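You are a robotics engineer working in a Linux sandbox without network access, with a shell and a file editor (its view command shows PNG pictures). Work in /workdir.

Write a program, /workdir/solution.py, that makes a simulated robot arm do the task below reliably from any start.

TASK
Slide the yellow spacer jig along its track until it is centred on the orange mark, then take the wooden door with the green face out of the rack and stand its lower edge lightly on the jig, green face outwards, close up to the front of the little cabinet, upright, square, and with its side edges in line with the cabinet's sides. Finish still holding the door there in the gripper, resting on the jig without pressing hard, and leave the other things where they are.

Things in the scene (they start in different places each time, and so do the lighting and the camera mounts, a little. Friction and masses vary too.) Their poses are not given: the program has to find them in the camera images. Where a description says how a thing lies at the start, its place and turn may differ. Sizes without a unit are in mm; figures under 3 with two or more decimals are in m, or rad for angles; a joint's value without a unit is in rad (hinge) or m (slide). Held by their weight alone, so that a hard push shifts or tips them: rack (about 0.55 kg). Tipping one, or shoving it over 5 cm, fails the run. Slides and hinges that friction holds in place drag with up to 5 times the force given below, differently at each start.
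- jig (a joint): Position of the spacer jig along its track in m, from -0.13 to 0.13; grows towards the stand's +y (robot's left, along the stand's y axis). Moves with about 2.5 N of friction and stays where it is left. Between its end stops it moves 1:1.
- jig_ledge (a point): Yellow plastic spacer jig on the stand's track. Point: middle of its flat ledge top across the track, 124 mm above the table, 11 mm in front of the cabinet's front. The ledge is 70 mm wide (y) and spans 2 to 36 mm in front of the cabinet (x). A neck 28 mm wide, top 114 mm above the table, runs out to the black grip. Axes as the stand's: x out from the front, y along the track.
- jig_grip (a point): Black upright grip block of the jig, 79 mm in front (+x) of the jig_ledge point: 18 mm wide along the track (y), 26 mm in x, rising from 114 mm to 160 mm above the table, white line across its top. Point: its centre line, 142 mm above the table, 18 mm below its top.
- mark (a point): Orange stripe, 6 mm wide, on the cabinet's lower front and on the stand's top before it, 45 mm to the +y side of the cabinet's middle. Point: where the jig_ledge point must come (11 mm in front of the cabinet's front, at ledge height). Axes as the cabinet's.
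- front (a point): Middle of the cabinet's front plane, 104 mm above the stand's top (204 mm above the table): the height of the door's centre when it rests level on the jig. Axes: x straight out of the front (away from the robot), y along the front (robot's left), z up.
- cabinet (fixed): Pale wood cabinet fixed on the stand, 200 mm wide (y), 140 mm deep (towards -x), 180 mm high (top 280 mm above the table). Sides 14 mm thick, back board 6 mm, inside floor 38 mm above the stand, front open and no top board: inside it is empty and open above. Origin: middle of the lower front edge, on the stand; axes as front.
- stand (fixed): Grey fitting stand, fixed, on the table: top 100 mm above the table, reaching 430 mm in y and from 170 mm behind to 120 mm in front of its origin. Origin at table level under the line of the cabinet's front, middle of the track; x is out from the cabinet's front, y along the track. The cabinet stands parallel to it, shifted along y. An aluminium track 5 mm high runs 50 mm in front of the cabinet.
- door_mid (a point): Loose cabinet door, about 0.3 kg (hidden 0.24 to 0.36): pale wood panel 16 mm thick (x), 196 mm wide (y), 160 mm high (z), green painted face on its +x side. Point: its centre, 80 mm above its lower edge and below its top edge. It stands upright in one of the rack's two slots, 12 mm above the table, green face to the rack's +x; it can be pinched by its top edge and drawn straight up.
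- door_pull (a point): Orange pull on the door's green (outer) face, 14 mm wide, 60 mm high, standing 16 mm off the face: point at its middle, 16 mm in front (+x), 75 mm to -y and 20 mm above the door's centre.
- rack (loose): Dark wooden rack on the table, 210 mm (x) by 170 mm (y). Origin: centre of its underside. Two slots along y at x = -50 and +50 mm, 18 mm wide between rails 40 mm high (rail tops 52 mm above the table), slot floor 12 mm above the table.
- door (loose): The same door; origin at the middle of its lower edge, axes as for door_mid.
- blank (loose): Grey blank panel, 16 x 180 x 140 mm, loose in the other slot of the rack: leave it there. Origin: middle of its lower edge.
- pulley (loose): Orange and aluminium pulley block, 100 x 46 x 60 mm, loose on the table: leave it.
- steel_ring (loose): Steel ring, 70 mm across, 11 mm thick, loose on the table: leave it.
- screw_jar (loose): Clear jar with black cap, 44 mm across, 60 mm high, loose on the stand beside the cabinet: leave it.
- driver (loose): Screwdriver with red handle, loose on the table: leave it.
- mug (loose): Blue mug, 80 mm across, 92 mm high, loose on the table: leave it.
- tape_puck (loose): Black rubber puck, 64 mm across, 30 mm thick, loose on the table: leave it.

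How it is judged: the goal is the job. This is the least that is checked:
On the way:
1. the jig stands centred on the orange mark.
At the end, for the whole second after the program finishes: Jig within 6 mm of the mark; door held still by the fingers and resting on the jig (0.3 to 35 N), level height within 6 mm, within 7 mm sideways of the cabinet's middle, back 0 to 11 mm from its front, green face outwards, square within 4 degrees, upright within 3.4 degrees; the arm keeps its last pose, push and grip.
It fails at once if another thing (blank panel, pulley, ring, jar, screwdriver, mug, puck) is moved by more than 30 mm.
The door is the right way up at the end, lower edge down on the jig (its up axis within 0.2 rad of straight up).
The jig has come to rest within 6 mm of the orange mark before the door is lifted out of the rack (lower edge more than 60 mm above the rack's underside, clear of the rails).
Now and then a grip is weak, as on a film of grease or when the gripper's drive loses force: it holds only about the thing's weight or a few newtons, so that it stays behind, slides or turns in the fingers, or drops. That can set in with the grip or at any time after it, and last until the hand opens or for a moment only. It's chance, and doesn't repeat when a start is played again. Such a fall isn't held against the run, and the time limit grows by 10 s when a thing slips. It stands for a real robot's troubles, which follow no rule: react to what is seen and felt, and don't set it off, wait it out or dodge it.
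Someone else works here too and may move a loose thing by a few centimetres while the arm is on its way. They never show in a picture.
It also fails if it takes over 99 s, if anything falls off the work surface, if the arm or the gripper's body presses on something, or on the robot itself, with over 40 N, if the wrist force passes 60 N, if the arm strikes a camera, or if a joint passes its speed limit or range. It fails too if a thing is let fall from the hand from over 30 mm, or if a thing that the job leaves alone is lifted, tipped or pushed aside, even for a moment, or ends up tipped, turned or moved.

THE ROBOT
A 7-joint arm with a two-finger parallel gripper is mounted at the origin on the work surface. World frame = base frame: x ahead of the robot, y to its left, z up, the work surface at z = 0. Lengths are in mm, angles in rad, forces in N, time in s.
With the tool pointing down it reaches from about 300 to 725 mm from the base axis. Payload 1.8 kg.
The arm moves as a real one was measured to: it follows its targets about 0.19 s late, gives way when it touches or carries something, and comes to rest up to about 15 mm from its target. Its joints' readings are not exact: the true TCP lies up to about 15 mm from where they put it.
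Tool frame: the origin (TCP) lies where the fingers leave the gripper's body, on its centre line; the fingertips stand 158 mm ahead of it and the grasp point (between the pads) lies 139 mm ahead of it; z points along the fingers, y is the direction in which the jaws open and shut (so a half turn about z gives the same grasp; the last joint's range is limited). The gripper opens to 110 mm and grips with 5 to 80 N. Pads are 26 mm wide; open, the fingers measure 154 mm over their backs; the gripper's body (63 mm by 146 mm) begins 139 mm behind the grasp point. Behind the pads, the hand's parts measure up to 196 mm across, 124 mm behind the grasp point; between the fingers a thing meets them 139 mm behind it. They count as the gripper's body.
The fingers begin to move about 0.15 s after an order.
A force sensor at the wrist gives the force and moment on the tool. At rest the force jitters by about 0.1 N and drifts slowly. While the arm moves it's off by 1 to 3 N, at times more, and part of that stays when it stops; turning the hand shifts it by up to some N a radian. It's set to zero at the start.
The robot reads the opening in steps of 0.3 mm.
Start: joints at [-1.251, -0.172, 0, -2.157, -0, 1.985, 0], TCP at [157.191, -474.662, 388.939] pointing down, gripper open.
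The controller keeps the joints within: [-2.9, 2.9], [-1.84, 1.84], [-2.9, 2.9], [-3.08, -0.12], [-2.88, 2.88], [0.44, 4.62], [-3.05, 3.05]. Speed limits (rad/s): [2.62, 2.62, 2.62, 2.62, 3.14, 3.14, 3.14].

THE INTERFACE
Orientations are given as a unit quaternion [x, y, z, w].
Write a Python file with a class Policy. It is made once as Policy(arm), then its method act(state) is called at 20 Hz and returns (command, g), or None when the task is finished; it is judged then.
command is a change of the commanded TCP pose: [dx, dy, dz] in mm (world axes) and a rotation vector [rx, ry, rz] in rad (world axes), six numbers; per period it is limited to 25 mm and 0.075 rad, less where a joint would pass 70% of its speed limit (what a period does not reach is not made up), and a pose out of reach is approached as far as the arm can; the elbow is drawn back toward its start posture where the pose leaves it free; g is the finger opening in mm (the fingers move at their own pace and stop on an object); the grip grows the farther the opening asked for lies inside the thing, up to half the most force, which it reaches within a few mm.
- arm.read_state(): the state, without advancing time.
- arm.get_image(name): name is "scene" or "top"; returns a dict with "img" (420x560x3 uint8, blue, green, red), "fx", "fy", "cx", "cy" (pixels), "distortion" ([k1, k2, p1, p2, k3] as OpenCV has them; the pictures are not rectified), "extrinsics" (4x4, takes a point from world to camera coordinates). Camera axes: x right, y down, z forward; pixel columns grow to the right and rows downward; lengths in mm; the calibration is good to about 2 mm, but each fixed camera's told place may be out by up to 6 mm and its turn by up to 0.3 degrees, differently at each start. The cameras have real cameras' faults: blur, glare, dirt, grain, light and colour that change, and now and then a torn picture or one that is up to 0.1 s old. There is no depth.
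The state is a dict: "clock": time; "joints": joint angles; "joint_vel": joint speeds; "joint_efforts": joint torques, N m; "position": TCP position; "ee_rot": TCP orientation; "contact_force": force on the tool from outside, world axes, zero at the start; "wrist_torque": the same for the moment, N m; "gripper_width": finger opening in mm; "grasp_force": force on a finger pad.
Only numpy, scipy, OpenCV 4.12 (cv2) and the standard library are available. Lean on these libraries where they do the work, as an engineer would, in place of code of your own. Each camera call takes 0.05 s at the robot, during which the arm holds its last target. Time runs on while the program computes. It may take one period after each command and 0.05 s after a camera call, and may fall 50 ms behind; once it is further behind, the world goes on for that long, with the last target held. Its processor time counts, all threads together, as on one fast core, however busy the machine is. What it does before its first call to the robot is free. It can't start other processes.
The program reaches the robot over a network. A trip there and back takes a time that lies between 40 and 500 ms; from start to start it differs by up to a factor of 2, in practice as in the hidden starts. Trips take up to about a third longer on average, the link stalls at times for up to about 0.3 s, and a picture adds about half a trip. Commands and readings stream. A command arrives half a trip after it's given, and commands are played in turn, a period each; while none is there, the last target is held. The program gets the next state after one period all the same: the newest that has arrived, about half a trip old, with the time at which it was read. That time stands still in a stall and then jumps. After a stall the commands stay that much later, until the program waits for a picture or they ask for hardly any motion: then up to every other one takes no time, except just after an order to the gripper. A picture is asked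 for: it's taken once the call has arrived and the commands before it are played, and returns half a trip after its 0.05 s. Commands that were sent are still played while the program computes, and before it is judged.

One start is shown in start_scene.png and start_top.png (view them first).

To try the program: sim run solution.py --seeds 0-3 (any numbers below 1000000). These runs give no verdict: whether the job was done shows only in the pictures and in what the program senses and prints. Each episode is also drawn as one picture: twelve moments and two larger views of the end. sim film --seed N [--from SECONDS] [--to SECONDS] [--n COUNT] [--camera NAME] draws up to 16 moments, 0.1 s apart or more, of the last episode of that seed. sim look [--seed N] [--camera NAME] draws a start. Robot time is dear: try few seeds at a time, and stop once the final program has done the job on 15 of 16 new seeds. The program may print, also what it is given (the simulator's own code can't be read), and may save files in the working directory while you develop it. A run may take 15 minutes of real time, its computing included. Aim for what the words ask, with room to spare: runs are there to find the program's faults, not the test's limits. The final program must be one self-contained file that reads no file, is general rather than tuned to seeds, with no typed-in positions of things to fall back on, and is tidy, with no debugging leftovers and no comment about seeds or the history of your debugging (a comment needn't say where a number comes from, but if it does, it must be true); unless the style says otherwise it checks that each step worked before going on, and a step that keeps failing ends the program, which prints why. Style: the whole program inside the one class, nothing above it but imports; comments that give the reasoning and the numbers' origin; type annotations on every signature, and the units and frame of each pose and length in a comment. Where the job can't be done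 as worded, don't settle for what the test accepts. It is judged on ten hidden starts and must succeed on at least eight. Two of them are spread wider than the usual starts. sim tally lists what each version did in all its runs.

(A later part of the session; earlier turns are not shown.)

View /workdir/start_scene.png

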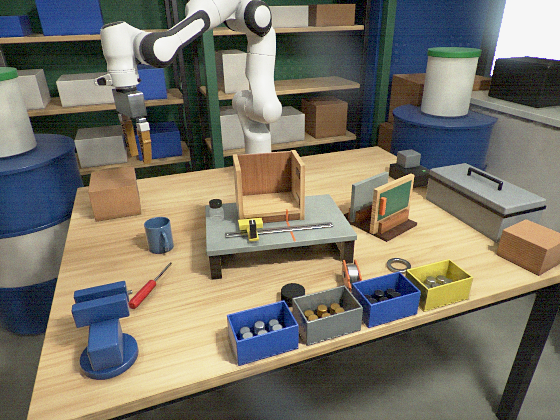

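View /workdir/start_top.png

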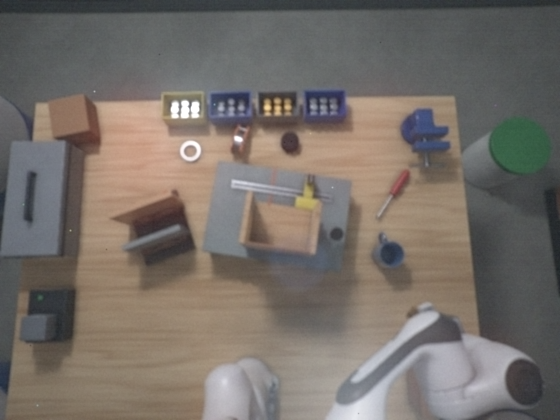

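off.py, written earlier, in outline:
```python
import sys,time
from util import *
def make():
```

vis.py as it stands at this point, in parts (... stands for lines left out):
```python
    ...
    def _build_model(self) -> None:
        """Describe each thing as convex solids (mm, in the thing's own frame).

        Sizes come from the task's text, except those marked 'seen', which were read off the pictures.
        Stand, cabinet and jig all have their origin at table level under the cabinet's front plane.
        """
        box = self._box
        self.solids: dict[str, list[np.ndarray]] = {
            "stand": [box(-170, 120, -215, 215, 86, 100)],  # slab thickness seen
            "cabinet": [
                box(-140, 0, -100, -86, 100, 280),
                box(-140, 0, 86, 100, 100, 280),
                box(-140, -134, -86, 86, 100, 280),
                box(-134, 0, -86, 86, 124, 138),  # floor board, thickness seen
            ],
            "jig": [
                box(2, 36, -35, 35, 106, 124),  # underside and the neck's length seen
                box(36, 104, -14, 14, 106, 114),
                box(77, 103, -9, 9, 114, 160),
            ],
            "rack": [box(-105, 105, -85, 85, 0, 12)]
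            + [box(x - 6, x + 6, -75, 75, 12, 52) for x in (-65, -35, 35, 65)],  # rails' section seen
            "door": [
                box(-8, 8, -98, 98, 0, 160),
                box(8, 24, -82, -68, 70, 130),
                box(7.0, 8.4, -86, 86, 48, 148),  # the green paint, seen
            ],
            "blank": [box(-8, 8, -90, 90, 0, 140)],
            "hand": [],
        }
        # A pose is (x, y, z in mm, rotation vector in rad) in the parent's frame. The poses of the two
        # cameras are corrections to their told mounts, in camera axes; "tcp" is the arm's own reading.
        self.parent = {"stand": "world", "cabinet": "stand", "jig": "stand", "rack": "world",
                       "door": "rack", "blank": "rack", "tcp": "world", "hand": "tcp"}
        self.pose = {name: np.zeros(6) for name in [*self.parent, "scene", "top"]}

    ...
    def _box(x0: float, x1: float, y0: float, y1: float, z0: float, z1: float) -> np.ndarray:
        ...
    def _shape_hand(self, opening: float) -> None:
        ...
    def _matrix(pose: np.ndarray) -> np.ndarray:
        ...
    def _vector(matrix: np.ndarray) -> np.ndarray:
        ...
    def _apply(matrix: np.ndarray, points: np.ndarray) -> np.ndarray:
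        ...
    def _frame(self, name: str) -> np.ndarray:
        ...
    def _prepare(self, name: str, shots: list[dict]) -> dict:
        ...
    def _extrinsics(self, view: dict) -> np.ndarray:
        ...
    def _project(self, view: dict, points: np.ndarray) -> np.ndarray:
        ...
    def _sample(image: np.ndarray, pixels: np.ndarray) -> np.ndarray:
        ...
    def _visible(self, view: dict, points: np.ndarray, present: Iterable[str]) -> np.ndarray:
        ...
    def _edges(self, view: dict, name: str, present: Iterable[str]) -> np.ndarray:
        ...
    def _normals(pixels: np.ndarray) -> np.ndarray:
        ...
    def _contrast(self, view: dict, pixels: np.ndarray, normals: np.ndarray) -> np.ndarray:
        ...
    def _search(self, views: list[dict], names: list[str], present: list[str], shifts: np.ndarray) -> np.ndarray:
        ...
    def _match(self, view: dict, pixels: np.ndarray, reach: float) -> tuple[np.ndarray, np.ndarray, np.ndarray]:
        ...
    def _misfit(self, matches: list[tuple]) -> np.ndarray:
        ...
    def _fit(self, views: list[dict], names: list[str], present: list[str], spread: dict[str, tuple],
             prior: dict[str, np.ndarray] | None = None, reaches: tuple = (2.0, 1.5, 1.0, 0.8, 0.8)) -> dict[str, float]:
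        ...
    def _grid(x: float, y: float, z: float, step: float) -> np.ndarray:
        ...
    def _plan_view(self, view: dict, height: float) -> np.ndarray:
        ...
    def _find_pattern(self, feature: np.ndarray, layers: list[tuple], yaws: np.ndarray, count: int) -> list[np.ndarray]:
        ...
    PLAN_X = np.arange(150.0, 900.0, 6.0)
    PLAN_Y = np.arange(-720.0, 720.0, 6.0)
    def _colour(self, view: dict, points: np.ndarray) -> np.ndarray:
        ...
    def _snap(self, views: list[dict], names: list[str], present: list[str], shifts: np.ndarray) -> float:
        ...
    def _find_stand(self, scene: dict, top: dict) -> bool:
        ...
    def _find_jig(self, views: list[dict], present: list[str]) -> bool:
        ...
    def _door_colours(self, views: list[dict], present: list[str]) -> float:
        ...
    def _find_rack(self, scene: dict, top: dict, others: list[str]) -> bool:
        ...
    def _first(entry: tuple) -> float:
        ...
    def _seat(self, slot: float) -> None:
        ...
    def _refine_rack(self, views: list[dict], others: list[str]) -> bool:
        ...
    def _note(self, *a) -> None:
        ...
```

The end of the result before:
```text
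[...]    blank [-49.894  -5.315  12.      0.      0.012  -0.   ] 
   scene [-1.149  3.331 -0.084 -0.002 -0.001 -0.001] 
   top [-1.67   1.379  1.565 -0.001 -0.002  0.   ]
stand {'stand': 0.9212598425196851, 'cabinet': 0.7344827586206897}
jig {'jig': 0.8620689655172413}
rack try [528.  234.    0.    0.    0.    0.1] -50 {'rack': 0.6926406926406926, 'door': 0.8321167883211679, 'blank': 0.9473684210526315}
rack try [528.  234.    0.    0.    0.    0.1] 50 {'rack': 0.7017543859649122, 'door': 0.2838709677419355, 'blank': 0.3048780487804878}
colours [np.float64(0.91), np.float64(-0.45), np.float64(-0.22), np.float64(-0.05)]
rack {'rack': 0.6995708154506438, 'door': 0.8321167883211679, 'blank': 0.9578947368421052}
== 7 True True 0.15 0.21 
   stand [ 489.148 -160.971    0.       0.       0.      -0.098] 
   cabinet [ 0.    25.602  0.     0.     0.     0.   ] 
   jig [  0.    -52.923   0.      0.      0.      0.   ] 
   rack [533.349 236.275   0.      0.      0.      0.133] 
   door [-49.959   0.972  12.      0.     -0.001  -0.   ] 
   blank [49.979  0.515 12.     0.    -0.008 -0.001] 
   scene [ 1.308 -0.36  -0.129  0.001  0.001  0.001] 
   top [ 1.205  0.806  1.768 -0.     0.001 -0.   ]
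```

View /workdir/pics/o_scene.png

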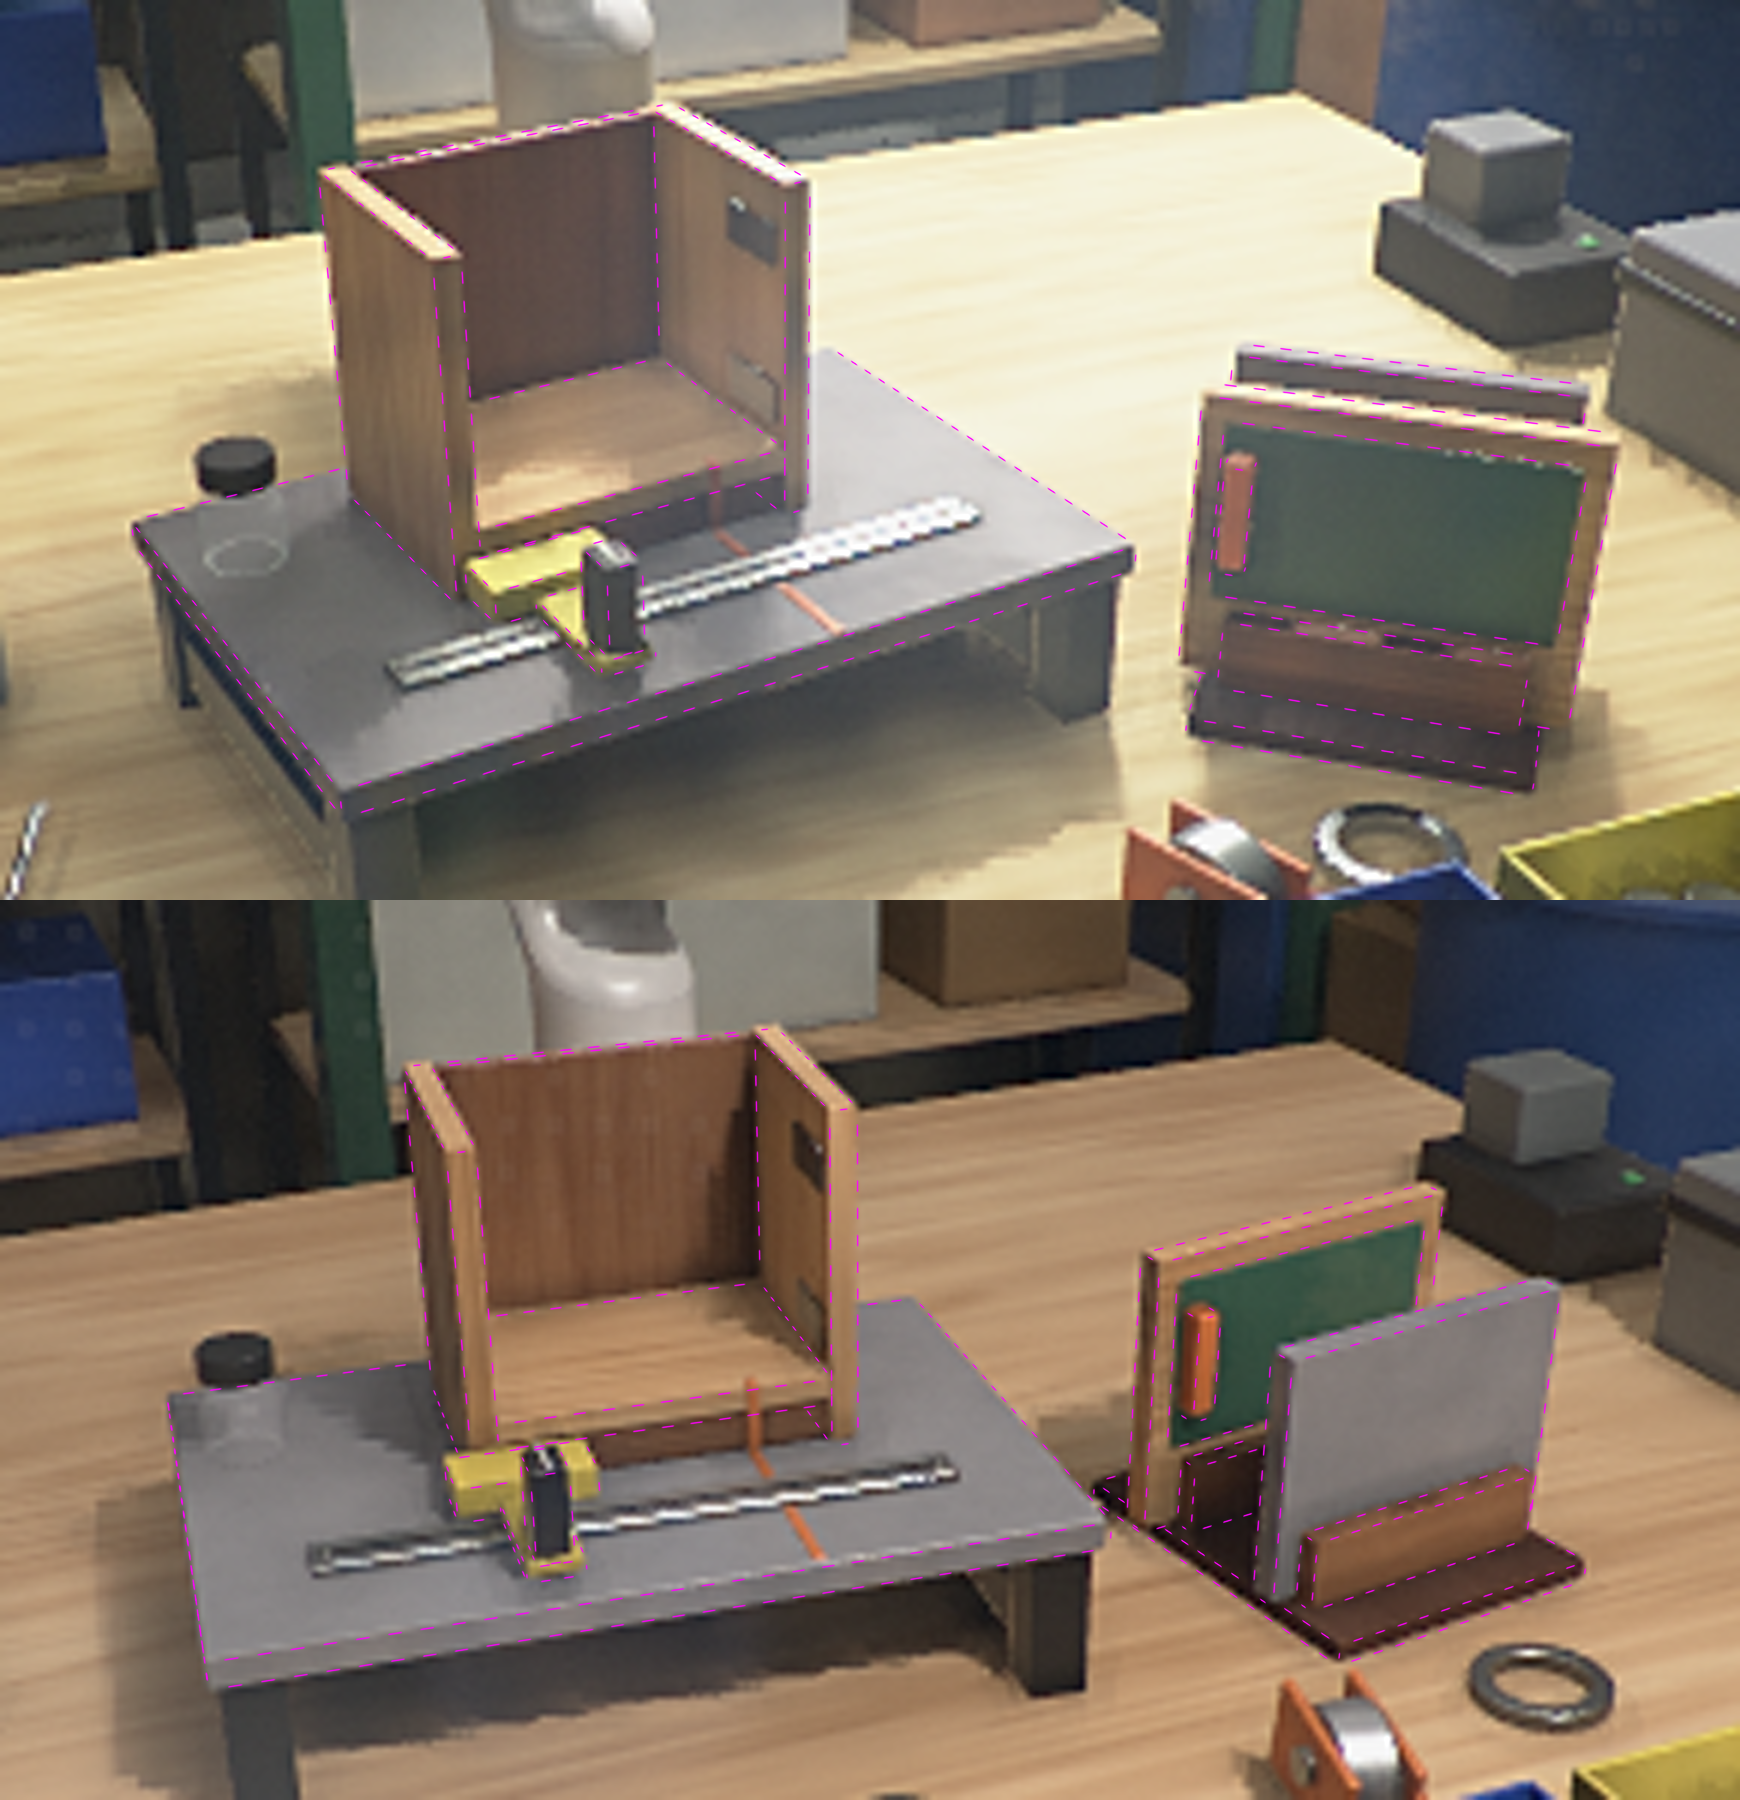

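```bash
cd /workdir; sed -i 's|box(-134, 0, -86, 86, 124, 138),  # floor board, thickness seen|box(-134, 0, -86, 86, 124, 138),  # floor board, thickness seen\n                box(-134, -4, -86, 86, 100, 124),  # plinth, set back as seen|' vis.py
python3 off.py "range(12)" 2 | grep -v -E "^   (scene|top)" ; cat > dims.py <<'E'
from off import *
from scipy.optimize import least_squares
acc={}
for s in range(12):
    P=make(); P._note=lambda *a:None; d=load(s); sc,tp=[P._prepare(n,d[n][:2]) for n in ('scene','top')]
    P._find_stand(sc,tp); P._find_rack(sc,tp,['stand','cabinet'])
    names=['stand','cabinet','jig','rack','door','blank']
    for n in names:
        allp=P._edges(sc,n,names)
        F=P._frame(n); px=P._project(sc,P._apply(F,allp)); nr,fd,st=P._match(sc,px,1.2)
        r=((fd-px[:,2])*nr).sum(1)
        J=np.stack([((P._project(sc,P._apply(F,allp[:,2]+e))-px[:,2])*nr).sum(1) for e in np.eye(3)],1)
        for p,rr,j,w in zip(allp,r,J,st):
            ax=np.abs(p[-1]-p[0]).argmax(); key=(n,tuple('*' if i==ax else float(p[2,i].round(1)) for i in range(3)))
            sg=np.sign(j[np.abs(j).argmax()])
            if w>.3: acc.setdefault(key,[]).append(np.r_[rr*sg,j*sg])
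for k,v in acc.items():
    v=np.array(v)
    if len(v)>8: m=np.median(v,0); print(k,len(v),'px %.2f +- %.2f'%(m[0],np.median(abs(v[:,0]-m[0]))),'px/mm',m[1:].round(2))
E
python3 dims.py
```

View /workdir/pics/o_top.png

```text
stand {'stand': 0.820627802690583, 'cabinet': 0.8416666666666667}
jig {'jig': 0.7333333333333333}
rack try [564.   234.     0.     0.     0.    -0.63] -50 {'rack': 0.542713567839196, 'door': 0.6766917293233082, 'blank': 0.8222222222222222}
rack try [564.   234.     0.     0.     0.    -0.63] 50 {'rack': 0.6911764705882353, 'door': 0.4573170731707317, 'blank': 0.5081967213114754}
colours [np.float64(0.56), np.float64(-0.53), np.float64(-0.16), np.float64(0.23)]
rack {'rack': 0.6884422110552764, 'door': 0.6917293233082706, 'blank': 0.8}
== 0 True True 0.29 0.21 
   stand [ 468.484 -163.689    0.       0.       0.       0.139] 
   cabinet [ 0.  -0.8  0.   0.   0.   0. ] 
   jig [  0.   -44.59   0.     0.     0.     0.  ] 
   rack [563.082 233.698   0.      0.      0.     -0.633] 
   door [-49.938  -7.977  12.      0.      0.008  -0.001] 
   blank [50.033 -6.242 12.     0.    -0.014 -0.   ] 
stand {'stand': 0.8406374501992032, 'cabinet': 0.8316498316498316}
jig {'jig': 0.788235294117647}
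rack try [606.   258.     0.     0.     0.    -0.73] -50 {'rack': 0.6394230769230769, 'door': 0.3561643835616438, 'blank': 0.4411764705882353}
rack try [606.   258.     0.     0.     0.    -0.73] 50 {'rack': 0.6792452830188679, 'door': 0.7932960893854749, 'blank': 0.5652173913043478}
colours [np.float64(-0.52), np.float64(0.61), np.float64(0.09), np.float64(-0.12)]
rack {'rack': 0.698019801980198, 'door': 0.7891566265060241, 'blank': 0.6461538461538462}
== 1 True True 0.15 0.22 
   stand [ 518.054 -125.595    0.       0.       0.       0.162] 
   cabinet [ 0.    -5.439  0.     0.     0.     0.   ] 
   jig [  0.  -65.8   0.    0.    0.    0. ] 
   rack [606.799 256.668   0.      0.      0.     -0.689] 
   door [50.089  0.421 12.     0.     0.01  -0.   ] 
   blank [-49.894  -5.412  12.      0.      0.012  -0.   ] 
stand {'stand': 0.9563106796116505, 'cabinet': 0.8233438485804416}
jig {'jig': 0.8977272727272727}
rack try [192. 624.   0.   0.   0.   0.] -50 {'rack': 0.3193916349809886, 'door': 0.14754098360655737, 'blank': 0.1308411214953271}
rack try [192. 624.   0.   0.   0.   0.] 50 {'rack': 0.32061068702290074, 'door': 0.1509433962264151, 'blank': 0.1368421052631579}
rack try [594. 312.   0.   0.   0.   0.] -50 {'rack': 0.6883116883116883, 'door': 0.2945205479452055, 'blank': 0.4166666666666667}
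rack try [594. 312.   0.   0.   0.   0.] 50 {'rack': 0.7318181818181818, 'door': 0.480225988700565, 'blank': 0.648936170212766}
colours [np.float64(-0.83), np.float64(0.23), np.float64(0.55), np.float64(0.23)]
rack {'rack': 0.7333333333333333, 'door': 0.55, 'blank': 0.7021276595744681}
== 2 True True 0.15 0.35 
   stand [ 433.597 -200.936    0.       0.       0.      -0.149] 
   cabinet [ 0.    15.102  0.     0.     0.     0.   ] 
   jig [  0.    -83.341   0.      0.      0.      0.   ] 
   rack [588.677 316.201   0.      0.      0.      3.199] 
   door [-50.039  -6.568  12.      0.     -0.002  -0.001] 
   blank [49.898  3.039 12.     0.    -0.006  0.   ] 
stand {'stand': 0.8379446640316206, 'cabinet': 0.7774086378737541}
jig {'jig': 0.4782608695652174}
rack try [486.   252.     0.     0.     0.     1.47] -50 {'rack': 0.26126126126126126, 'door': 0.21428571428571427, 'blank': 0.30303030303030304}
rack try [486.   252.     0.     0.     0.     1.47] 50 {'rack': 0.23008849557522124, 'door': 0.27350427350427353, 'blank': 0.25}
rack try [492.   252.     0.     0.     0.    -1.57] -50 {'rack': 0.3105022831050228, 'door': 0.16, 'blank': 0.20987654320987653}
rack try [492.   252.     0.     0.     0.    -1.57] 50 {'rack': 0.30357142857142855, 'door': 0.16455696202531644, 'blank': 0.12}
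rack try [516.  258.    0.    0.    0.   -0.1] -50 {'rack': 0.6508620689655172, 'door': 0.6788321167883211, 'blank': 0.7032967032967034}
rack try [516.  258.    0.    0.    0.   -0.1] 50 {'rack': 0.6239316239316239, 'door': 0.36363636363636365, 'blank': 0.4819277108433735}
colours [np.float64(0.71), np.float64(-0.39), np.float64(-0.12), np.float64(0.03)]
rack {'rack': 0.6652360515021459, 'door': 0.8161764705882353, 'blank': 0.8131868131868132}
== 3 True True 0.15 0.44 
   stand [ 519.733 -156.973    0.       0.       0.       0.032] 
   cabinet [ 0.    -4.642  0.     0.     0.     0.   ] 
   jig [  0.    -63.445   0.      0.      0.      0.   ] 
   rack [515.929 266.001   0.      0.      0.     -0.052] 
   door [-50.041   3.763  12.      0.      0.004   0.   ] 
   blank [50.006 -5.015 12.     0.    -0.     0.   ] 
stand {'stand': 0.8638297872340426, 'cabinet': 0.7702702702702703}
jig {'jig': 0.8333333333333334}
rack try [222.  630.    0.    0.    0.   -0.1] -50 {'rack': 0.26356589147286824, 'door': 0.13855421686746988, 'blank': 0.21212121212121213}
rack try [222.  630.    0.    0.    0.   -0.1] 50 {'rack': 0.2891566265060241, 'door': 0.1794871794871795, 'blank': 0.1375}
rack try [582.   252.     0.     0.     0.     0.52] -50 {'rack': 0.5952380952380952, 'door': 0.6622516556291391, 'blank': 0.7570093457943925}
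rack try [582.   252.     0.     0.     0.     0.52] 50 {'rack': 0.6178861788617886, 'door': 0.30177514792899407, 'blank': 0.25555555555555554}
colours [np.float64(0.38), np.float64(-0.41), np.float64(-0.19), np.float64(0.61)]
rack {'rack': 0.5975609756097561, 'door': 0.6417910447761194, 'blank': 0.7735849056603774}
== 4 True True 0.15 0.35 
   stand [ 512.408 -144.201    0.       0.       0.      -0.155] 
   cabinet [ 0.    -8.934  0.     0.     0.     0.   ] 
   jig [  0.    -47.715   0.      0.      0.      0.   ] 
   rack [588.838 259.676   0.      0.      0.      3.668] 
   door [49.962  6.807 12.     0.    -0.007  0.002] 
   blank [-49.994  -3.624  12.      0.      0.004  -0.001] 
stand {'stand': 0.9212598425196851, 'cabinet': 0.782608695652174}
jig {'jig': 0.8850574712643678}
rack try [714.  582.    0.    0.    0.   -0.1] -50 {'rack': 0.22134387351778656, 'door': 0.13414634146341464, 'blank': 0.24752475247524752}
rack try [714.  582.    0.    0.    0.   -0.1] 50 {'rack': 0.1984126984126984, 'door': 0.22777777777777777, 'blank': 0.22}
rack try [ 786. -624.    0.    0.    0.    0.] -50 {'rack': 0.2731707317073171, 'door': 0.273972602739726, 'blank': 0.29906542056074764}
rack try [ 786. -624.    0.    0.    0.    0.] 50 {'rack': 0.25870646766169153, 'door': 0.3391812865497076, 'blank': 0.35}
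rack try [ 828. -624.    0.    0.    0.    0.] -50 {'rack': 0.3024390243902439, 'door': 0.2483221476510067, 'blank': 0.2222222222222222}
rack try [ 828. -624.    0.    0.    0.    0.] 50 {'rack': 0.23618090452261306, 'door': 0.2631578947368421, 'blank': 0.28}
rack try [ 792.   -636.      0.      0.      0.      0.84] -50 {'rack': 0.20967741935483872, 'door': 0.25380710659898476, 'blank': 0.19166666666666668}
rack try [ 792.   -636.      0.      0.      0.      0.84] 50 {'rack': 0.17028985507246377, 'door': 0.234375, 'blank': 0.1568627450980392}
colours [np.float64(0.06), np.float64(0.28), np.float64(0.3), np.float64(-0.22)]
rack {'rack': 0.2777777777777778, 'door': 0.27011494252873564, 'blank': 0.297029702970297}
== 5 True False 0.15 0.57 
   stand [ 572.938 -116.923    0.       0.       0.      -0.077] 
   cabinet [ 0.    -7.339  0.     0.     0.     0.   ] 
   jig [  0.    -96.039   0.      0.      0.      0.   ] 
   rack [ 785.577 -647.087    0.       0.       0.       3.158] 
   door [-50.086  -6.499  12.      0.     -0.019  -0.   ] 
   blank [ 50.067 -10.622  12.      0.      0.013  -0.   ] 
stand {'stand': 0.9111111111111111, 'cabinet': 0.7684563758389261}
jig {'jig': 0.8620689655172413}
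rack try [222.  624.    0.    0.    0.   -0.1] -50 {'rack': 0.28627450980392155, 'door': 0.14285714285714285, 'blank': 0.1978021978021978}
rack try [222.  624.    0.    0.    0.   -0.1] 50 {'rack': 0.30327868852459017, 'door': 0.20108695652173914, 'blank': 0.1095890410958904}
rack try [228.   618.     0.     0.     0.     0.31] -50 {'rack': 0.27241379310344827, 'door': 0.2191780821917808, 'blank': 0.21176470588235294}
rack try [228.   618.     0.     0.     0.     0.31] 50 {'rack': 0.23344947735191637, 'door': 0.18421052631578946, 'blank': 0.14634146341463414}
rack try [468.  294.    0.    0.    0.   -0.1] -50 {'rack': 0.6550218340611353, 'door': 0.26811594202898553, 'blank': 0.6170212765957447}
rack try [468.  294.    0.    0.    0.   -0.1] 50 {'rack': 0.6422413793103449, 'door': 0.7483870967741936, 'blank': 0.43373493975903615}
colours [np.float64(-0.56), np.float64(0.57), np.float64(0.21), np.float64(-0.16)]
rack {'rack': 0.6544715447154471, 'door': 0.8064516129032258, 'blank': 0.5975609756097561}
== 6 True True 0.15 0.46 
   stand [ 427.872 -179.077    0.       0.       0.      -0.04 ] 
   cabinet [0.    9.647 0.    0.    0.    0.   ] 
   jig [  0.    -59.454   0.      0.      0.      0.   ] 
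   rack [461.871 297.665   0.      0.      0.      0.006] 
   door [50.05  -6.684 12.     0.     0.     0.   ] 
   blank [-49.963   8.351  12.      0.      0.007   0.   ] 
stand {'stand': 0.9212598425196851, 'cabinet': 0.75}
jig {'jig': 0.8735632183908046}
rack try [528.  234.    0.    0.    0.    0.1] -50 {'rack': 0.7056277056277056, 'door': 0.8467153284671532, 'blank': 0.9473684210526315}
rack try [528.  234.    0.    0.    0.    0.1] 50 {'rack': 0.7192982456140351, 'door': 0.2967741935483871, 'blank': 0.3048780487804878}
colours [np.float64(0.92), np.float64(-0.45), np.float64(-0.21), np.float64(-0.05)]
rack {'rack': 0.7081545064377682, 'door': 0.8467153284671532, 'blank': 0.9578947368421052}
== 7 True True 0.15 0.22 
   stand [ 489.232 -161.026    0.       0.       0.      -0.098] 
   cabinet [ 0.    25.637  0.     0.     0.     0.   ] 
   jig [  0.    -52.929   0.      0.      0.      0.   ] 
   rack [533.483 236.187   0.      0.      0.      0.133] 
   door [-49.959   0.971  12.      0.     -0.001  -0.   ] 
   blank [49.976  0.504 12.     0.    -0.008 -0.001] 
stand {'stand': 0.8221343873517787, 'cabinet': 0.8087248322147651}
jig {'jig': 0.8387096774193549}
rack try [396.   408.     0.     0.     0.     0.21] -50 {'rack': 0.680161943319838, 'door': 0.6078431372549019, 'blank': 0.8773584905660378}
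rack try [396.   408.     0.     0.     0.     0.21] 50 {'rack': 0.6758893280632411, 'door': 0.43352601156069365, 'blank': 0.4574468085106383}
colours [np.float64(0.96), np.float64(-0.48), np.float64(-0.31), np.float64(0.1)]
rack {'rack': 0.72, 'door': 0.6209150326797386, 'blank': 0.8773584905660378}
== 8 True True 0.15 0.23 
   stand [527.024 -79.364   0.      0.      0.      0.003] 
   cabinet [ 0.    15.414  0.     0.     0.     0.   ] 
   jig [  0.    -94.787   0.      0.      0.      0.   ] 
   rack [389.779 410.035   0.      0.      0.      0.229] 
   door [-49.994   4.299  12.      0.      0.013   0.001] 
   blank [49.986  1.732 12.     0.     0.008 -0.   ] 
stand {'stand': 0.9111111111111111, 'cabinet': 0.8367346938775511}
jig {'jig': 0.8387096774193549}
rack try [486.  240.    0.    0.    0.   -0.1] -50 {'rack': 0.6818181818181818, 'door': 0.22900763358778625, 'blank': 0.46153846153846156}
rack try [486.  240.    0.    0.    0.   -0.1] 50 {'rack': 0.7064220183486238, 'door': 0.6168831168831169, 'blank': 0.5125}
colours [np.float64(-0.74), np.float64(0.41), np.float64(0.31), np.float64(0.17)]
rack {'rack': 0.6491228070175439, 'door': 0.7662337662337663, 'blank': 0.5443037974683544}
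== 9 True True 0.15 0.22 
   stand [ 468.333 -112.027    0.       0.       0.      -0.069] 
   cabinet [ 0.    18.298  0.     0.     0.     0.   ] 
   jig [  0.    -88.274   0.      0.      0.      0.   ] 
   rack [478.63 248.11   0.     0.     0.    -0.07] 
   door [50.059 10.869 12.     0.     0.005 -0.   ] 
   blank [-49.912   5.594  12.      0.      0.011  -0.   ] 
stand {'stand': 0.9191489361702128, 'cabinet': 0.7331081081081081}
jig {'jig': 0.9270833333333334}
rack try [546.   288.     0.     0.     0.    -0.42] -50 {'rack': 0.7735849056603774, 'door': 0.6099290780141844, 'blank': 0.45161290322580644}
rack try [546.   288.     0.     0.     0.    -0.42] 50 {'rack': 0.7075471698113207, 'door': 0.631578947368421, 'blank': 0.7717391304347826}
colours [np.float64(-0.59), np.float64(0.53), np.float64(0.16), np.float64(-0.02)]
rack {'rack': 0.8238095238095238, 'door': 0.618421052631579, 'blank': 0.8369565217391305}
== 10 True True 0.15 0.23 
   stand [ 493.067 -140.03     0.       0.       0.      -0.127] 
   cabinet [  0.    -25.489   0.      0.      0.      0.   ] 
   jig [  0.    -74.316   0.      0.      0.      0.   ] 
   rack [544.126 289.372   0.      0.      0.     -0.439] 
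   door [50.051 -4.176 12.     0.     0.006  0.   ] 
   blank [-49.906  -6.445  12.      0.      0.008  -0.   ] 
stand {'stand': 0.7864077669902912, 'cabinet': 0.8115942028985508}
jig {'jig': 0.8461538461538461}
rack try [540.   204.     0.     0.     0.    -0.42] -50 {'rack': 0.7407407407407407, 'door': 0.4032258064516129, 'blank': 0.5222222222222223}
rack try [540.   204.     0.     0.     0.    -0.42] 50 {'rack': 0.7420814479638009, 'door': 0.9084967320261438, 'blank': 0.5}
colours [np.float64(-0.7), np.float64(0.59), np.float64(0.0), np.float64(0.13)]
rack {'rack': 0.7752293577981652, 'door': 0.9019607843137255, 'blank': 0.6266666666666667}
== 11 True True 0.15 0.22 
   stand [ 457.075 -211.468    0.       0.       0.      -0.165] 
   cabinet [ 0.    30.561  0.     0.     0.     0.   ] 
   jig [  0.    -43.154   0.      0.      0.      0.   ] 
   rack [538.002 207.915   0.      0.      0.     -0.396] 
   door [50.004  1.393 12.     0.     0.001  0.   ] 
   blank [-49.925   7.375  12.      0.      0.003   0.   ] 
('stand', ('*', -215.0, 86.0)) 152 px 0.10 +- 0.34 px/mm [-0.    0.33  0.05]
('stand', (-170.0, '*', 100.0)) 124 px 0.08 +- 0.22 px/mm [-0.12  0.    0.27]
('stand', ('*', -215.0, 100.0)) 220 px -0.05 +- 0.35 px/mm [-0.    0.33  0.03]
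('stand', ('*', 215.0, 100.0)) 227 px -0.08 +- 0.08 px/mm [-0.    0.24  0.19]
('stand', (120.0, -215.0, '*')) 12 px 0.06 +- 0.20 px/mm [ 0.01  0.37 -0.  ]
('stand', (120.0, '*', 86.0)) 341 px -0.63 +- 0.16 px/mm [-0.19  0.    0.3 ]
('stand', (120.0, '*', 100.0)) 347 px 0.10 +- 0.10 px/mm [-0.18 -0.    0.3 ]
('stand', (120.0, 215.0, '*')) 12 px -0.34 +- 0.20 px/mm [0.15 0.31 0.  ]
('cabinet', (-140.0, -100.0, '*')) 141 px 0.05 +- 0.15 px/mm [0.04 0.31 0.  ]
('cabinet', ('*', -100.0, 100.0)) 86 px 0.12 +- 0.26 px/mm [-0.    0.3   0.09]
('cabinet', (-140.0, '*', 280.0)) 156 px -1.04 +- 0.43 px/mm [-0.1 -0.   0.3]
('cabinet', ('*', -100.0, 280.0)) 96 px -0.02 +- 0.12 px/mm [-0.    0.31  0.13]
('cabinet', ('*', -86.0, 280.0)) 97 px 0.13 +- 0.06 px/mm [0.   0.3  0.14]
('cabinet', (0.0, -100.0, '*')) 127 px -0.04 +- 0.12 px/mm [0.05 0.34 0.  ]
('cabinet', (0.0, '*', 100.0)) 15 px 0.37 +- 0.20 px/mm [-0.15  0.    0.28]
('cabinet', (0.0, '*', 280.0)) 23 px 0.11 +- 0.12 px/mm [-0.12  0.    0.33]
('cabinet', (0.0, -86.0, '*')) 129 px -0.07 +- 0.21 px/mm [ 0.06  0.34 -0.  ]
('cabinet', ('*', 86.0, 280.0)) 108 px -0.01 +- 0.12 px/mm [0.   0.25 0.22]
('cabinet', ('*', 100.0, 280.0)) 105 px 0.35 +- 0.19 px/mm [0.   0.24 0.22]
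('cabinet', (0.0, 86.0, '*')) 137 px -0.21 +- 0.41 px/mm [0.11 0.31 0.  ]
('cabinet', (0.0, 100.0, '*')) 137 px -0.29 +- 0.12 px/mm [0.1  0.31 0.  ]
('cabinet', (-134.0, '*', 280.0)) 132 px -0.65 +- 0.22 px/mm [-0.1  0.   0.3]
('cabinet', (-134.0, 86.0, '*')) 108 px 0.35 +- 0.25 px/mm [0.09 0.29 0.  ]
('cabinet', (-134.0, '*', 138.0)) 112 px 0.18 +- 0.19 px/mm [-0.12 -0.    0.27]
('cabinet', ('*', 86.0, 138.0)) 99 px -0.17 +- 0.58 px/mm [0.   0.26 0.17]
('cabinet', (0.0, '*', 124.0)) 132 px 0.54 +- 0.29 px/mm [-0.15  0.    0.29]
('cabinet', (0.0, '*', 138.0)) 132 px 0.04 +- 0.09 px/mm [-0.15 -0.    0.29]
('cabinet', (-4.0, '*', 100.0)) 84 px 0.21 +- 0.17 px/mm [-0.15  0.    0.28]
('cabinet', (-4.0, 86.0, '*')) 24 px 0.36 +- 0.23 px/mm [0.1  0.31 0.  ]
('jig', (2.0, -35.0, '*')) 11 px 0.55 +- 0.14 px/mm [ 0.05  0.33 -0.  ]
('jig', ('*', -35.0, 106.0)) 22 px 0.47 +- 0.32 px/mm [-0.    0.33  0.08]
('jig', (2.0, '*', 124.0)) 60 px 0.02 +- 0.19 px/mm [-0.15  0.    0.3 ]
('jig', ('*', -35.0, 124.0)) 24 px -0.16 +- 0.17 px/mm [-0.    0.33  0.08]
('jig', (36.0, -35.0, '*')) 12 px 0.17 +- 0.24 px/mm [0.05 0.34 0.  ]
('jig', (36.0, '*', 106.0)) 16 px 0.26 +- 0.54 px/mm [-0.16 -0.    0.3 ]
('jig', (36.0, '*', 124.0)) 28 px -0.02 +- 0.07 px/mm [-0.16  0.    0.3 ]
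('jig', ('*', -14.0, 106.0)) 60 px 0.40 +- 0.36 px/mm [0.   0.34 0.09]
('jig', ('*', -14.0, 114.0)) 60 px -0.33 +- 0.19 px/mm [0.   0.34 0.1 ]
('jig', (104.0, -14.0, '*')) 11 px 0.06 +- 0.21 px/mm [ 0.06  0.35 -0.  ]
('jig', (104.0, '*', 106.0)) 24 px 0.50 +- 0.28 px/mm [-0.18  0.    0.31]
('jig', (104.0, '*', 114.0)) 24 px 1.02 +- 0.34 px/mm [-0.18  0.    0.31]
('jig', (104.0, 14.0, '*')) 11 px -0.45 +- 0.23 px/mm [0.07 0.35 0.  ]
('jig', (77.0, -9.0, '*')) 36 px 0.49 +- 0.39 px/mm [0.06 0.35 0.  ]
('jig', ('*', -9.0, 114.0)) 24 px 0.67 +- 0.32 px/mm [0.   0.34 0.1 ]
('jig', (77.0, '*', 160.0)) 12 px 0.50 +- 0.78 px/mm [-0.16  0.    0.32]
('jig', ('*', -9.0, 160.0)) 24 px -0.13 +- 0.49 px/mm [-0.    0.34  0.11]
('jig', ('*', 9.0, 160.0)) 24 px -0.17 +- 0.16 px/mm [-0.    0.34  0.12]
('jig', (103.0, -9.0, '*')) 34 px -0.21 +- 0.29 px/mm [ 0.06  0.36 -0.  ]
('jig', (103.0, '*', 114.0)) 12 px 1.03 +- 0.18 px/mm [-0.18  0.    0.31]
('jig', (103.0, '*', 160.0)) 12 px 0.21 +- 0.10 px/mm [-0.17  0.    0.32]
('jig', (103.0, 9.0, '*')) 36 px -0.42 +- 0.19 px/mm [ 0.07  0.35 -0.  ]
('rack', ('*', -85.0, 12.0)) 63 px -0.19 +- 1.15 px/mm [-0.    0.21  0.2 ]
('rack', ('*', 85.0, 12.0)) 43 px 0.30 +- 0.33 px/mm [-0.    0.18  0.23]
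('rack', (105.0, '*', 0.0)) 99 px 0.45 +- 0.13 px/mm [-0.17 -0.    0.26]
('rack', (105.0, '*', 12.0)) 101 px 0.31 +- 0.28 px/mm [-0.17  0.    0.26]
('rack', (105.0, 85.0, '*')) 11 px -0.02 +- 0.22 px/mm [0.19 0.26 0.  ]
('rack', (59.0, '*', 52.0)) 88 px 0.55 +- 0.27 px/mm [-0.16  0.    0.26]
('rack', (71.0, -75.0, '*')) 22 px -0.01 +- 0.32 px/mm [ 0.16  0.28 -0.  ]
('rack', (71.0, '*', 12.0)) 76 px 0.90 +- 0.59 px/mm [-0.16  0.    0.26]
('rack', (71.0, '*', 52.0)) 88 px -0.10 +- 0.39 px/mm [-0.16  0.    0.26]
('door', (-8.0, '*', 160.0)) 156 px 0.61 +- 0.25 px/mm [-0.12  0.    0.28]
('door', (8.0, -98.0, '*')) 107 px 0.17 +- 0.23 px/mm [0.14 0.28 0.  ]
('door', (8.0, '*', 160.0)) 154 px 0.20 +- 0.18 px/mm [-0.13 -0.    0.28]
('door', (8.0, 98.0, '*')) 99 px -0.03 +- 0.09 px/mm [0.18 0.26 0.  ]
('door', (24.0, -82.0, '*')) 33 px -0.03 +- 0.43 px/mm [0.15 0.28 0.  ]
('door', (24.0, '*', 130.0)) 9 px 0.08 +- 0.87 px/mm [-0.15 -0.    0.28]
('door', (24.0, -68.0, '*')) 33 px -0.12 +- 0.17 px/mm [ 0.15  0.28 -0.  ]
('door', (8.4, -86.0, '*')) 59 px 0.04 +- 0.35 px/mm [0.14 0.28 0.  ]
('door', (8.4, '*', 148.0)) 99 px -0.61 +- 0.15 px/mm [-0.14  0.    0.28]
('door', (8.4, 86.0, '*')) 49 px -0.26 +- 0.18 px/mm [0.17 0.26 0.  ]
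('blank', (-8.0, '*', 140.0)) 136 px 0.17 +- 0.62 px/mm [-0.12  0.    0.28]
('blank', (8.0, -90.0, '*')) 70 px -0.06 +- 0.26 px/mm [ 0.13  0.28 -0.  ]
('blank', (8.0, '*', 140.0)) 136 px 0.29 +- 0.38 px/mm [-0.13 -0.    0.28]
('blank', (8.0, 90.0, '*')) 56 px -0.07 +- 0.14 px/mm [0.2  0.25 0.  ]
('rack', (71.0, 75.0, '*')) 20 px 0.59 +- 0.65 px/mm [0.19 0.25 0.  ]
('door', (8.0, '*', 0.0)) 10 px 0.71 +- 0.26 px/mm [-0.16 -0.    0.26]
('door', (8.4, '*', 48.0)) 66 px -0.36 +- 0.33 px/mm [-0.16 -0.    0.27]
('jig', ('*', 35.0, 124.0)) 20 px 0.03 +- 0.06 px/mm [0.   0.32 0.11]
('jig', (36.0, 35.0, '*')) 10 px -0.20 +- 0.16 px/mm [0.06 0.33 0.  ]
('jig', ('*', 14.0, 114.0)) 26 px -0.43 +- 0.76 px/mm [-0.    0.34  0.08]
('rack', (-105.0, '*', 0.0)) 25 px 0.58 +- 0.23 px/mm [ 0.28 -0.    0.25]
('rack', (-105.0, '*', 12.0)) 32 px 0.17 +- 0.59 px/mm [0.28 0.   0.25]
('rack', ('*', 85.0, 0.0)) 26 px 0.41 +- 0.05 px/mm [ 0.   -0.2   0.24]
('rack', (-71.0, -75.0, '*')) 12 px -0.46 +- 0.40 px/mm [0.2  0.23 0.  ]
('rack', (-71.0, '*', 12.0)) 26 px 0.39 +- 0.50 px/mm [0.27 0.   0.25]
('rack', (-71.0, '*', 52.0)) 27 px -0.15 +- 0.22 px/mm [0.27 0.   0.26]
('rack', ('*', -75.0, 52.0)) 10 px 0.19 +- 0.30 px/mm [0.   0.17 0.24]
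('rack', ('*', 75.0, 52.0)) 9 px 0.06 +- 0.37 px/mm [-0.    0.13  0.24]
('rack', (-59.0, '*', 52.0)) 29 px 1.34 +- 0.67 px/mm [0.27 0.   0.26]
('rack', (29.0, '*', 12.0)) 11 px 0.42 +- 0.53 px/mm [ 0.24 -0.    0.19]
('rack', (29.0, '*', 52.0)) 13 px -0.39 +- 0.32 px/mm [ 0.24 -0.    0.2 ]
('rack', (41.0, '*', 52.0)) 13 px 0.57 +- 0.62 px/mm [ 0.23 -0.    0.2 ]
('door', (-8.0, -98.0, '*')) 104 px 0.08 +- 0.19 px/mm [ 0.15  0.26 -0.  ]
('door', (-8.0, 98.0, '*')) 23 px -0.81 +- 0.62 px/mm [ 0.23  0.26 -0.  ]
('door', ('*', 98.0, 160.0)) 9 px 0.55 +- 0.53 px/mm [0.   0.16 0.26]
('blank', (-8.0, -90.0, '*')) 70 px 0.14 +- 0.23 px/mm [0.15 0.26 0.  ]
('blank', (-8.0, 90.0, '*')) 18 px 0.03 +- 0.14 px/mm [0.2  0.25 0.  ]
('rack', ('*', -85.0, 0.0)) 74 px 0.36 +- 0.19 px/mm [-0.    0.21  0.2 ]
('rack', (-41.0, -75.0, '*')) 14 px -0.39 +- 0.80 px/mm [ 0.15  0.24 -0.  ]
('rack', (-41.0, '*', 52.0)) 12 px 0.82 +- 0.30 px/mm [-0.14  0.    0.25]
('rack', (-29.0, -75.0, '*')) 11 px 0.10 +- 0.40 px/mm [ 0.15  0.24 -0.  ]
('rack', (-29.0, '*', 52.0)) 10 px -0.04 +- 0.82 px/mm [-0.15 -0.    0.24]
('rack', (59.0, -75.0, '*')) 18 px -0.18 +- 0.73 px/mm [ 0.16  0.27 -0.  ]
```

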